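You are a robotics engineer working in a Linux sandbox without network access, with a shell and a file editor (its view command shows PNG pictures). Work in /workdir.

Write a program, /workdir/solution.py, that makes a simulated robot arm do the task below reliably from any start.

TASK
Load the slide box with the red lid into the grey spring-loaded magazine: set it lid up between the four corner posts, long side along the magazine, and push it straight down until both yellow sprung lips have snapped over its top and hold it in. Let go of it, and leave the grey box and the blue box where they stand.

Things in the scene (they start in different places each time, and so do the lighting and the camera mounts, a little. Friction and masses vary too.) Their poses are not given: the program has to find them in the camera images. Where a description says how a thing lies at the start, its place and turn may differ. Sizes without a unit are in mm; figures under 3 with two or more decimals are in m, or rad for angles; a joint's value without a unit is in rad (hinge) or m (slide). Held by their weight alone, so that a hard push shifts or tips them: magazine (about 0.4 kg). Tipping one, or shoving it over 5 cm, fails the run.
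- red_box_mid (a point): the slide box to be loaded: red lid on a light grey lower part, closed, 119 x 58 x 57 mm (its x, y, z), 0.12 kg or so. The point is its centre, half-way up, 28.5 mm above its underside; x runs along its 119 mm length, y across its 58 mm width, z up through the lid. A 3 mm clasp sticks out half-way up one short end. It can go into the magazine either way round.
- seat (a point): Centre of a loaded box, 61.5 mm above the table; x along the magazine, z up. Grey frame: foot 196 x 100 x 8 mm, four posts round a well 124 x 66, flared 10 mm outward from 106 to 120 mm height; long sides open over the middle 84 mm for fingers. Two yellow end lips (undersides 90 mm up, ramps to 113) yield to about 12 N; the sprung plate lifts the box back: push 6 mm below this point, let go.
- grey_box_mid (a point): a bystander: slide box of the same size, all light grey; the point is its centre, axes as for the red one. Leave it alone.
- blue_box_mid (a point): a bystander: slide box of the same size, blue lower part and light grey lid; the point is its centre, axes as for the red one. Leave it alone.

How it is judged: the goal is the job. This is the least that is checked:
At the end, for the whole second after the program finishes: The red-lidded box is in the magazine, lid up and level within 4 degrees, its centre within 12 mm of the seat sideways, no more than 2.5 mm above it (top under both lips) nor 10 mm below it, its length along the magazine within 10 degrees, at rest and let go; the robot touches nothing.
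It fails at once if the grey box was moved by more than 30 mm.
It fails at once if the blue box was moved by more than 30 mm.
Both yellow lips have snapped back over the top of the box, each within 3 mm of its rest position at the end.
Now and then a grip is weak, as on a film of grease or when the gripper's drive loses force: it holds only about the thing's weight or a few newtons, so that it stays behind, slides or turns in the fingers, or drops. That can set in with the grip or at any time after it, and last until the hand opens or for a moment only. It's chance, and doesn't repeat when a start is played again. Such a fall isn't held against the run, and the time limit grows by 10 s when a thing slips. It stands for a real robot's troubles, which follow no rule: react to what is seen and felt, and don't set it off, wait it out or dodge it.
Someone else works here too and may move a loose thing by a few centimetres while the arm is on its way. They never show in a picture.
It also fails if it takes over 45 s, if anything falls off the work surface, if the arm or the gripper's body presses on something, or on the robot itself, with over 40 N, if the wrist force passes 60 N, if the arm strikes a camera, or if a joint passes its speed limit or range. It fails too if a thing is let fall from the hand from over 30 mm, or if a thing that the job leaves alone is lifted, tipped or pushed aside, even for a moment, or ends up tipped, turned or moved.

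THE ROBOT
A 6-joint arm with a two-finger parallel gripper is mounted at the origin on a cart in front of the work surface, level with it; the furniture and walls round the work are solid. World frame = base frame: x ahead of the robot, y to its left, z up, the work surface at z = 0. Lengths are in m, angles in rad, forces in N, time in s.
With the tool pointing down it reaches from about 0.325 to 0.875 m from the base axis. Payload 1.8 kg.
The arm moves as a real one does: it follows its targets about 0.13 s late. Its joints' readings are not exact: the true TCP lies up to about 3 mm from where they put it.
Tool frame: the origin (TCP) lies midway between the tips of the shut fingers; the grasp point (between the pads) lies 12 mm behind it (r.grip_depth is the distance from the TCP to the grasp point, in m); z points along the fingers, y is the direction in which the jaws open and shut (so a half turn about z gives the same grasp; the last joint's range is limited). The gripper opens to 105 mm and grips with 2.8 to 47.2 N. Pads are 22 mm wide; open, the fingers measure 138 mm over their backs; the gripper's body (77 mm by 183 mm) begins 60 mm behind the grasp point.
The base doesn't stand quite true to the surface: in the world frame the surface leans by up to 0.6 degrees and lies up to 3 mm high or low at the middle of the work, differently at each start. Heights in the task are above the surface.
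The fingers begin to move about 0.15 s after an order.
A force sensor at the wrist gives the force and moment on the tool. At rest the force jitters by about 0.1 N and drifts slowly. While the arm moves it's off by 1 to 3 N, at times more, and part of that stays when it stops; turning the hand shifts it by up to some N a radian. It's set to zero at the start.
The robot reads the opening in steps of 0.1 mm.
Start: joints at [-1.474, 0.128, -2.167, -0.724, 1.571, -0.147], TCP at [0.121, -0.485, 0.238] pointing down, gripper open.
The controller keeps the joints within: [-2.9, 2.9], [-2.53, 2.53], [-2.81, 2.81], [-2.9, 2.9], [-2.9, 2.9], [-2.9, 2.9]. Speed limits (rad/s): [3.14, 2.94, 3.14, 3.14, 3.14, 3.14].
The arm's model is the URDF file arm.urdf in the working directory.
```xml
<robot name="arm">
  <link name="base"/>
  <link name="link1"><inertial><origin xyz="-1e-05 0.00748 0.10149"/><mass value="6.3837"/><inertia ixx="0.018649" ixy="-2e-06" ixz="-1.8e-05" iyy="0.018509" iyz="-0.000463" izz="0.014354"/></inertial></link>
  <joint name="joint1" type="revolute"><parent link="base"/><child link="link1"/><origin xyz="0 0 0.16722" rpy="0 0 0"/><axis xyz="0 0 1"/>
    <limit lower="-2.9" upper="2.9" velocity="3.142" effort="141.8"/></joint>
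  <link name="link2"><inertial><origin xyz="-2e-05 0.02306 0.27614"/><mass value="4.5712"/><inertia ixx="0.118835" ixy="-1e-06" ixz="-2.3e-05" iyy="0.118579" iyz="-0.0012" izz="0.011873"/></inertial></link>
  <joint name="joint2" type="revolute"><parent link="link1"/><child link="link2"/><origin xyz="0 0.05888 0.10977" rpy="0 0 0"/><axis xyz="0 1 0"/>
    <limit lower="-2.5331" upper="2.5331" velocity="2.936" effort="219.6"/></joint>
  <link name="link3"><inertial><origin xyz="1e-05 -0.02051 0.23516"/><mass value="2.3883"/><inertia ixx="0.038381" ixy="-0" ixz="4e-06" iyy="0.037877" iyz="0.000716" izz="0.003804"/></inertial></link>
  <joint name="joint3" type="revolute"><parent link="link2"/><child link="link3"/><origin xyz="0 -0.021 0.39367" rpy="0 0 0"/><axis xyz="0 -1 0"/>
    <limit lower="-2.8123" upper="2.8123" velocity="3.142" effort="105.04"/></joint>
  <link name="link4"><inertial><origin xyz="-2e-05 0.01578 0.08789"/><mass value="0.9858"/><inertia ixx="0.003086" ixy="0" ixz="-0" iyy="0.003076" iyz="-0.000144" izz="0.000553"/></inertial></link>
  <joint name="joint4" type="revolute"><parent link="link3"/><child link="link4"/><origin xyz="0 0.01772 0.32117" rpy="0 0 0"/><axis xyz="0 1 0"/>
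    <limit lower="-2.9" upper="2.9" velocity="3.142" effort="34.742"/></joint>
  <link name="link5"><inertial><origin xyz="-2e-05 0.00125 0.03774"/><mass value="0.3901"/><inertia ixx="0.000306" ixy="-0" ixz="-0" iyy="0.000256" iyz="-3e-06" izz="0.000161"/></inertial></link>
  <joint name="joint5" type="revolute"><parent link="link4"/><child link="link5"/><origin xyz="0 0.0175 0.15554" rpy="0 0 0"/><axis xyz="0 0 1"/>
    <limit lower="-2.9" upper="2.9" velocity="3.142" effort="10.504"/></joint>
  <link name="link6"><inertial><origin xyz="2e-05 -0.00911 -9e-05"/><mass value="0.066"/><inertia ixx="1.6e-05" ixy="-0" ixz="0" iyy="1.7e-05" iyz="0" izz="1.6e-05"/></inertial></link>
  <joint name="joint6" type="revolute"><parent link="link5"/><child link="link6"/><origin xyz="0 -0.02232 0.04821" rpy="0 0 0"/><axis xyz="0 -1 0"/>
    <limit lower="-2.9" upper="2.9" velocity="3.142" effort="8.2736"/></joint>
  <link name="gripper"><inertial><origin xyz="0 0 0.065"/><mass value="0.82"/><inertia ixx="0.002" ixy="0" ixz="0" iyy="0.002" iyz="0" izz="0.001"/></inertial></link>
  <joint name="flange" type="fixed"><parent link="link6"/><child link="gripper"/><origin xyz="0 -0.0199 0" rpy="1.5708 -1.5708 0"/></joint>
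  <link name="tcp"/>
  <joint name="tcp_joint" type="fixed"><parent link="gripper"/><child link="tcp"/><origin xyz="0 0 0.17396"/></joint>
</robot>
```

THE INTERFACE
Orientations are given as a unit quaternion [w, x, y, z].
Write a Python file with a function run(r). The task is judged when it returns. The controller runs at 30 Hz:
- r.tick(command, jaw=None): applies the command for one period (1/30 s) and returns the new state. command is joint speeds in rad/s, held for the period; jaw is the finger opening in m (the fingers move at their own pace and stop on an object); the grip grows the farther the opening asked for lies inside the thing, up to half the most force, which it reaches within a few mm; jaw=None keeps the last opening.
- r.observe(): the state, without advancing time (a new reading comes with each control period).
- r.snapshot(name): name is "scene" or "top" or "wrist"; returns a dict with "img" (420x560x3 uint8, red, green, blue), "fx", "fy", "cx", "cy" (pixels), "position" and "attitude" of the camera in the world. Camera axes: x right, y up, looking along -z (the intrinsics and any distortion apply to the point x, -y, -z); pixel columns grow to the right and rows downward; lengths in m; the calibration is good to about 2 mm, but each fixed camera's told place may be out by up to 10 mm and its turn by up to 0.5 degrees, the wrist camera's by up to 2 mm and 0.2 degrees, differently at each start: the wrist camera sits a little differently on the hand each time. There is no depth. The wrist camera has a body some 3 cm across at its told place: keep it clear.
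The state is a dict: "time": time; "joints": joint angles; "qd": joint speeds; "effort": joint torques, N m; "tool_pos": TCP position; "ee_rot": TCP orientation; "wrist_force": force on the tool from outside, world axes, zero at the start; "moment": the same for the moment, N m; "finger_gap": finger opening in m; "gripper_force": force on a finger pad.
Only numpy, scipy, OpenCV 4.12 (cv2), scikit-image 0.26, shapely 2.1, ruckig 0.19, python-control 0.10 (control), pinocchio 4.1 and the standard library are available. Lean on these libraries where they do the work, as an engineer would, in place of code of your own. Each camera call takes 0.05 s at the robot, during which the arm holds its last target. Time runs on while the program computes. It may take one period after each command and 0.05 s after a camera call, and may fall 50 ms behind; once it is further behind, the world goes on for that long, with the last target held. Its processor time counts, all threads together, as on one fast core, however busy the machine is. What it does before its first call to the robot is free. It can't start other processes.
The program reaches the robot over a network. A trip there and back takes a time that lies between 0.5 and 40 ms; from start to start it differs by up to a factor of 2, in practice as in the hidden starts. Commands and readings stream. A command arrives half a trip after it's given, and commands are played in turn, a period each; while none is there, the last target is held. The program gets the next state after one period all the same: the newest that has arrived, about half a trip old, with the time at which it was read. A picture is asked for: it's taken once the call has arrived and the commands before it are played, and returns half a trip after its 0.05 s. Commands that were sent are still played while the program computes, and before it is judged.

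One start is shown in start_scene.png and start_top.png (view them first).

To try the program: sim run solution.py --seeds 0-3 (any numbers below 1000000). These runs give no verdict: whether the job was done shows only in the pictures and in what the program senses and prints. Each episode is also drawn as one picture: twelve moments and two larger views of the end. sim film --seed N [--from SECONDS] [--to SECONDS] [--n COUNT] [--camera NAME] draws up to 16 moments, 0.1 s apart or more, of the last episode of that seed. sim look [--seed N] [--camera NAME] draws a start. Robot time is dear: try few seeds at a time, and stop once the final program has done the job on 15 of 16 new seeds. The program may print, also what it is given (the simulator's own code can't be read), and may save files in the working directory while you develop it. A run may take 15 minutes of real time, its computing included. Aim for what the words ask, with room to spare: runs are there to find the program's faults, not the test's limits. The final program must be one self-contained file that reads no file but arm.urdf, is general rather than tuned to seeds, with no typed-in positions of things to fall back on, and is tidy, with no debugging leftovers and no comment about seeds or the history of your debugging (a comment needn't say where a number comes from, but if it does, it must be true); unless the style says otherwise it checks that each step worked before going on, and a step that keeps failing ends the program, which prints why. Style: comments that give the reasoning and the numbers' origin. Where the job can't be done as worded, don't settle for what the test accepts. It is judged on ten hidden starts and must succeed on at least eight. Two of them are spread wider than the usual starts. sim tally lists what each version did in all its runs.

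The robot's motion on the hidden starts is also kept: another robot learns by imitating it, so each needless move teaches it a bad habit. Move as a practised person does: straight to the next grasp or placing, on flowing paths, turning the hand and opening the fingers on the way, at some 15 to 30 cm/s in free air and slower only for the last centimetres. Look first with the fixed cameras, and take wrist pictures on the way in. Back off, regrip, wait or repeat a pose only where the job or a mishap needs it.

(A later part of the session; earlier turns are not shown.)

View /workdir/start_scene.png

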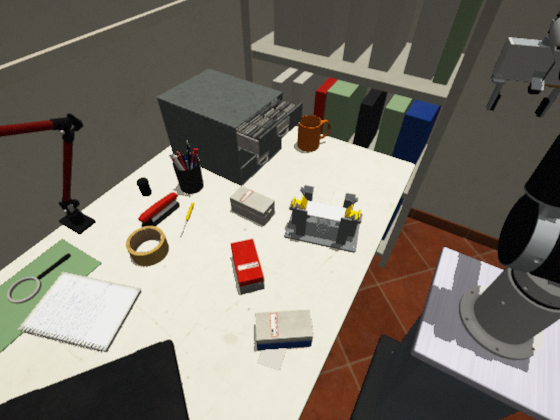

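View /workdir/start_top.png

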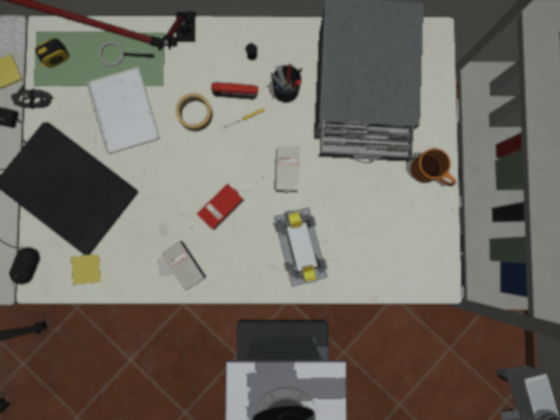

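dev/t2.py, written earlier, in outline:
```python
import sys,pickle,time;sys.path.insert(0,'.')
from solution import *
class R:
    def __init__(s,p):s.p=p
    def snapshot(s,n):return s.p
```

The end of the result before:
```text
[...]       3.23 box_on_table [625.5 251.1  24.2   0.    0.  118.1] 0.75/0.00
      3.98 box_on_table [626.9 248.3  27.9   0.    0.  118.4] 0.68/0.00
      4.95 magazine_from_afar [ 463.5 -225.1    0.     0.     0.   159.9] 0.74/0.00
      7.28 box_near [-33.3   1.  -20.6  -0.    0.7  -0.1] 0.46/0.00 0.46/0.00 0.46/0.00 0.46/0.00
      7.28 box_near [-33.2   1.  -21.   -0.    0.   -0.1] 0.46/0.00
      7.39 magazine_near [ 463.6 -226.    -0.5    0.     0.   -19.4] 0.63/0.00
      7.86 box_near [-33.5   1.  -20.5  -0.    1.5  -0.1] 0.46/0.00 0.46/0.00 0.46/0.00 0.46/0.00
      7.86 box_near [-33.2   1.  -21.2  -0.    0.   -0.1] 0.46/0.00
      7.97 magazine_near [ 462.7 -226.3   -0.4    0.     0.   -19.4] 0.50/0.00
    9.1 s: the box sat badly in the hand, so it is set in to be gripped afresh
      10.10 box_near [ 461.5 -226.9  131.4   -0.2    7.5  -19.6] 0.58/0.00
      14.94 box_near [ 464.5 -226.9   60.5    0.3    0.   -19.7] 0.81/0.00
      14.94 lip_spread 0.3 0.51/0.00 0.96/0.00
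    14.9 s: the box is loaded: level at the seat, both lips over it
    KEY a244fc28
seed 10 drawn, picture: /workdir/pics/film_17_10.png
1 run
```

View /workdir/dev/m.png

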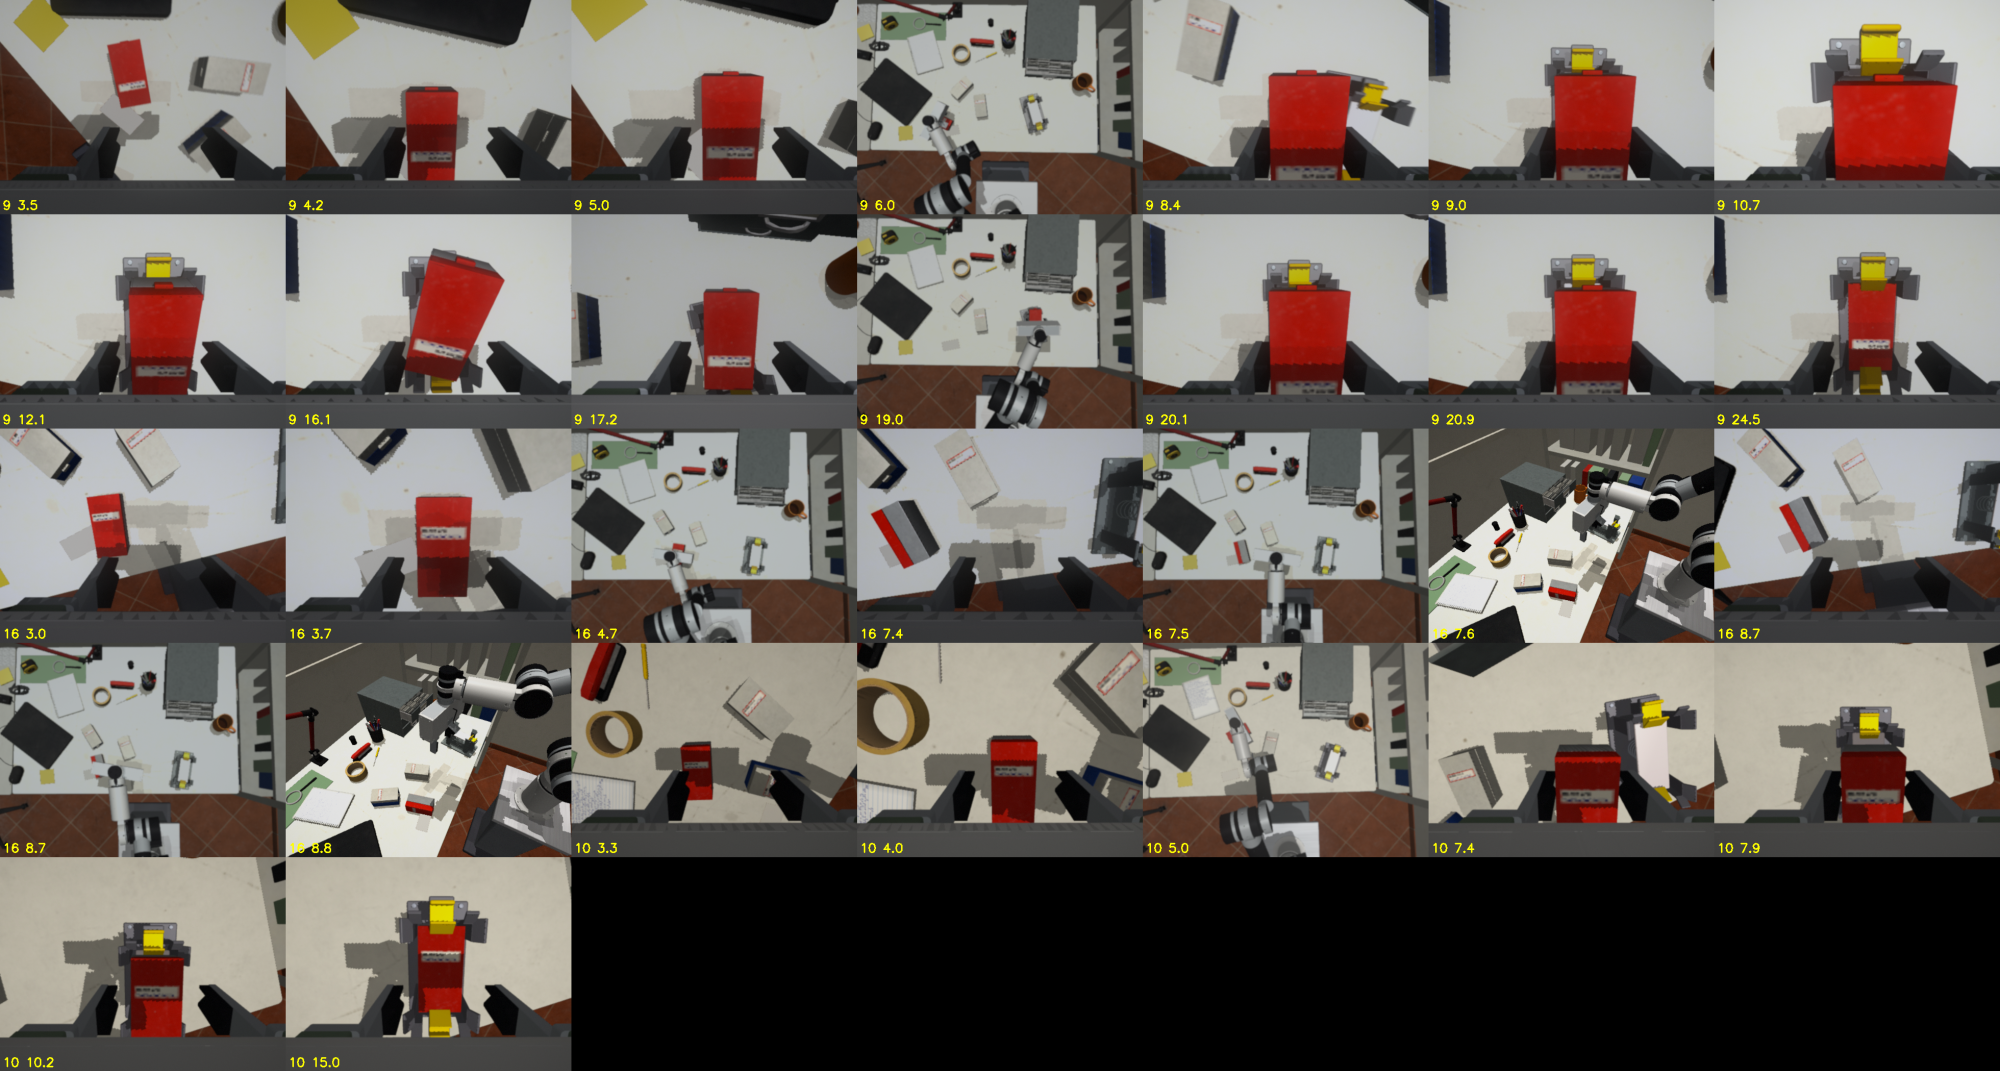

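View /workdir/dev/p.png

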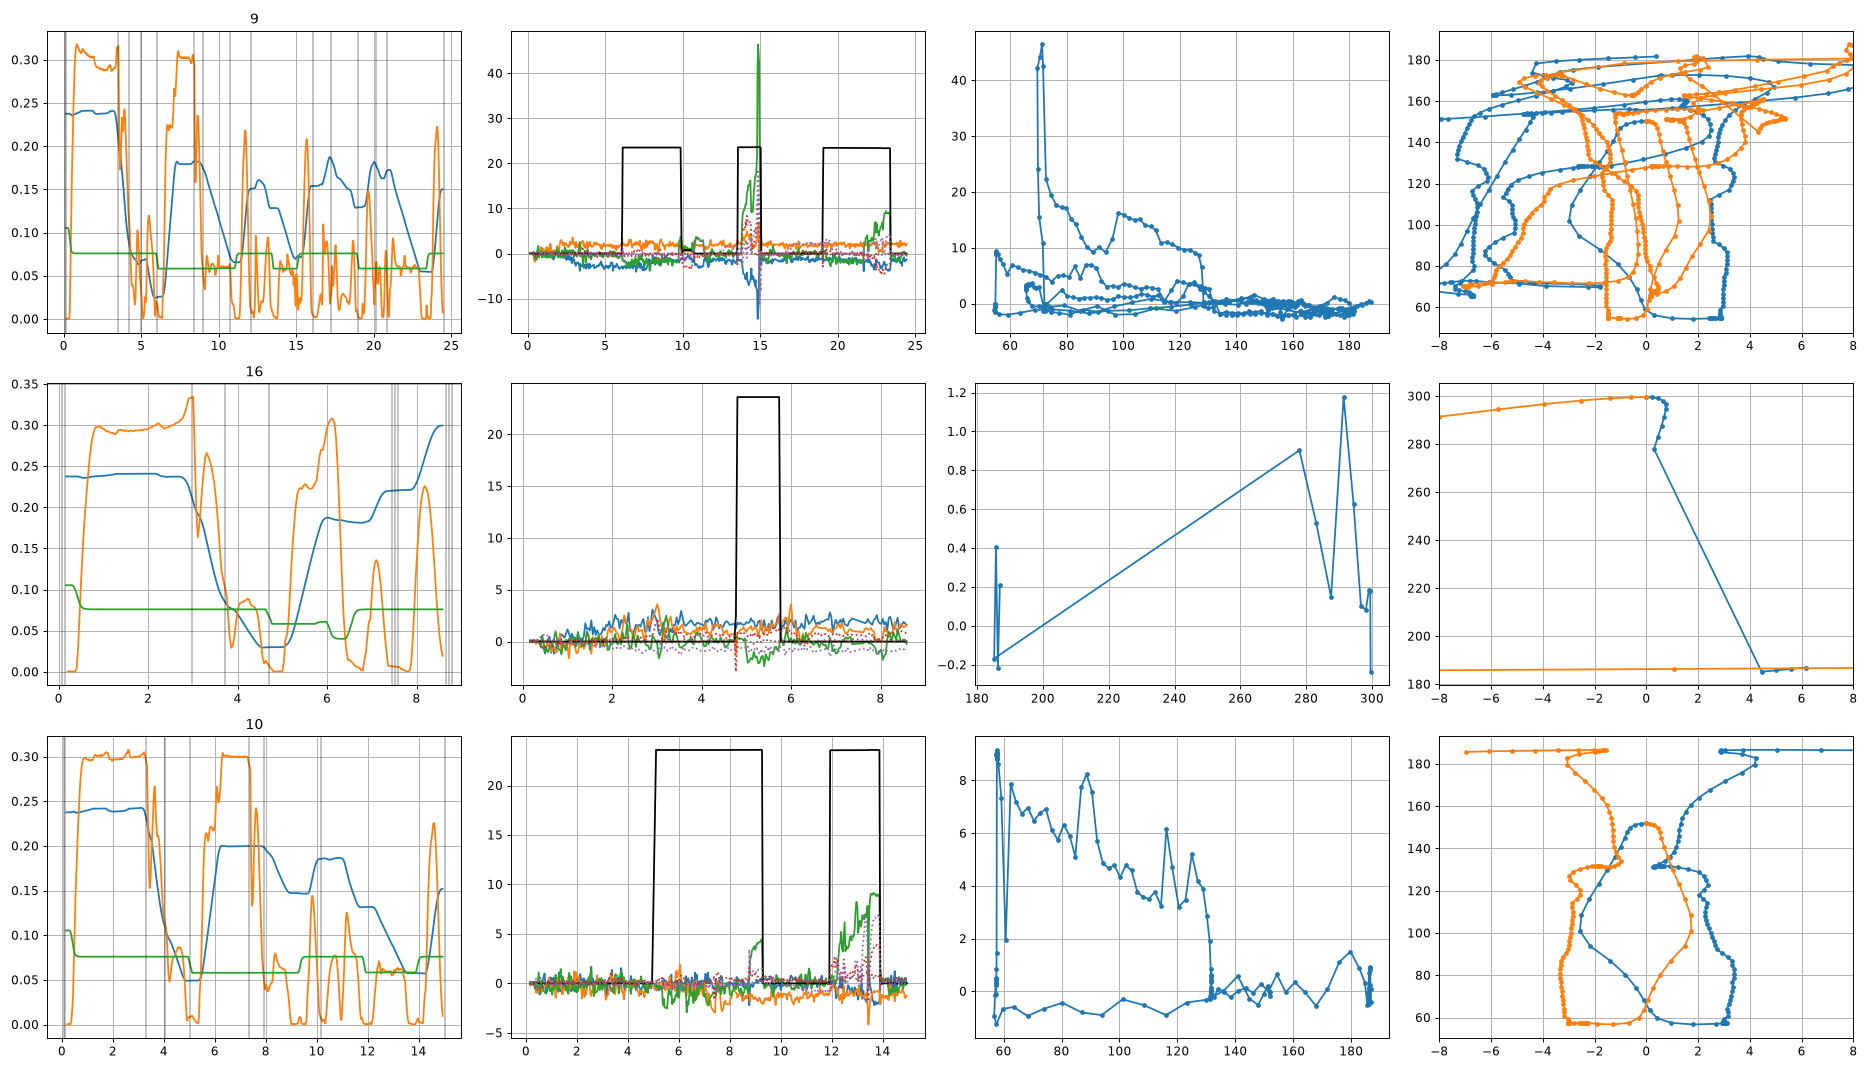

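```bash
cd /workdir; cat > dev/t3.py <<'E'
from t2 import *
log,pics=pickle.load(open('data/s0.pkl','rb'))
ims=[]
for i in range(48):
    p=dict(pics[1],img=cv2.imread(f'data/look_top_{i}.png')[:,:,::-1].copy());v=V(p)
    r,g,b=v.rgb;c=cv2.GaussianBlur((r-g)/(r+10),(0,0),1.0)
    th=cv2.morphologyEx(c,cv2.MORPH_TOPHAT,np.ones((13,13)))
    m=np.uint8((th>0.022)&(g>0.75*r)&(abs(g-b)<.12*g))
    out=[];im=p['img'][:,:,::-1].copy()
    for k in cv2.findContours(m,cv2.RETR_EXTERNAL,cv2.CHAIN_APPROX_NONE)[0]:
        if len(k)<20:continue
        mid,(a,bb),an=cv2.minAreaRect(np.float32(1e3*v.on_plane(np.float32(k[:,0]),.057)[:,:2]))
        if within_reach(np.array(mid)/1e3) and 35<max(a,bb)<65 and 7<min(a,bb)<30: out.append((round(max(a,bb)),round(min(a,bb))));cv2.drawContours(im,[k],-1,(0,255,0),1)
    print(i,out);ims.append(im[90:310,120:470])
cv2.imwrite('dev/m.png',np.vstack([np.hstack(ims[i*6:i*6+6]) for i in range(8)]))
E
python dev/t3.py
```

View /workdir/dev/m.png

```text
0 [(58, 23), (48, 12), (57, 24)]
1 [(40, 8), (58, 24), (57, 24), (35, 9), (63, 15)]
2 [(57, 23), (57, 23)]
3 [(56, 24), (58, 22), (36, 8)]
4 [(48, 13), (60, 23), (57, 26)]
5 [(40, 10), (64, 18), (59, 23), (38, 15), (39, 21), (47, 12)]
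6 [(44, 14), (55, 21), (48, 13), (53, 21), (42, 27)]
7 [(58, 23), (36, 10), (48, 13), (38, 14), (59, 23)]
8 [(62, 17), (55, 14), (42, 25), (45, 20), (41, 24)]
9 [(60, 17), (36, 14), (47, 12), (36, 13), (55, 24), (54, 20)]
10 [(57, 23), (57, 23), (61, 15)]
11 [(58, 23), (35, 11), (47, 13), (57, 23)]
12 [(56, 23), (54, 21)]
13 [(36, 20), (48, 14), (54, 23), (42, 15), (50, 30), (57, 22)]
14 [(37, 11), (59, 23), (57, 24), (36, 13), (37, 15), (47, 12), (61, 9), (46, 10)]
15 [(55, 23), (58, 22), (49, 13), (52, 24)]
16 [(54, 23), (36, 13), (57, 23), (56, 24)]
17 [(41, 18), (39, 17), (38, 25), (58, 23), (36, 9), (60, 26), (48, 25), (44, 22), (57, 14), (46, 10), (50, 11), (63, 10)]
18 [(59, 18), (56, 22), (56, 23), (65, 9)]
19 [(37, 8), (63, 20), (36, 17), (55, 23), (52, 21), (62, 15)]
20 [(42, 8), (57, 23), (47, 13), (58, 23)]
21 [(38, 19), (57, 23), (38, 18), (48, 13), (57, 23), (60, 16)]
22 [(44, 10), (40, 15), (45, 12), (41, 21), (41, 17)]
23 [(59, 24), (47, 13), (55, 21)]
24 [(47, 13), (36, 15), (57, 21)]
25 [(57, 22), (47, 13), (58, 23)]
26 [(47, 8), (54, 23), (48, 13), (48, 14), (57, 23)]
27 [(37, 14), (54, 23), (39, 15), (56, 23)]
28 [(37, 8), (57, 23), (47, 13), (60, 23), (52, 8), (50, 13)]
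29 [(58, 23), (56, 23)]
30 [(47, 13), (56, 23), (57, 21), (57, 10), (61, 7)]
31 [(62, 17), (58, 24), (58, 23), (63, 16)]
32 [(47, 8), (57, 21), (48, 13), (56, 22)]
33 [(56, 23), (46, 13), (58, 23), (54, 10)]
34 [(39, 19), (56, 23), (36, 12), (50, 29)]
35 [(49, 8), (57, 22), (36, 25), (41, 13), (36, 18), (57, 23), (56, 23)]
36 [(35, 11), (36, 14), (36, 14), (55, 23), (39, 15), (58, 28)]
37 [(39, 8), (57, 23), (56, 23), (46, 12)]
38 [(56, 23), (40, 9), (57, 23), (49, 14)]
39 [(57, 24), (46, 11), (57, 23), (38, 20), (59, 14)]
40 [(59, 23), (36, 12), (58, 24), (60, 26)]
41 [(58, 23), (57, 23), (60, 24)]
42 [(56, 21), (37, 11), (54, 22), (56, 22)]
43 [(39, 18), (53, 29), (42, 22), (47, 12), (59, 21), (56, 14)]
44 [(38, 17), (57, 23), (35, 15), (57, 24)]
45 [(39, 8), (57, 23), (56, 24)]
46 [(37, 11), (47, 12), (56, 23), (41, 22), (57, 25)]
47 [(47, 13), (60, 25), (58, 23), (58, 23), (50, 16)]
```

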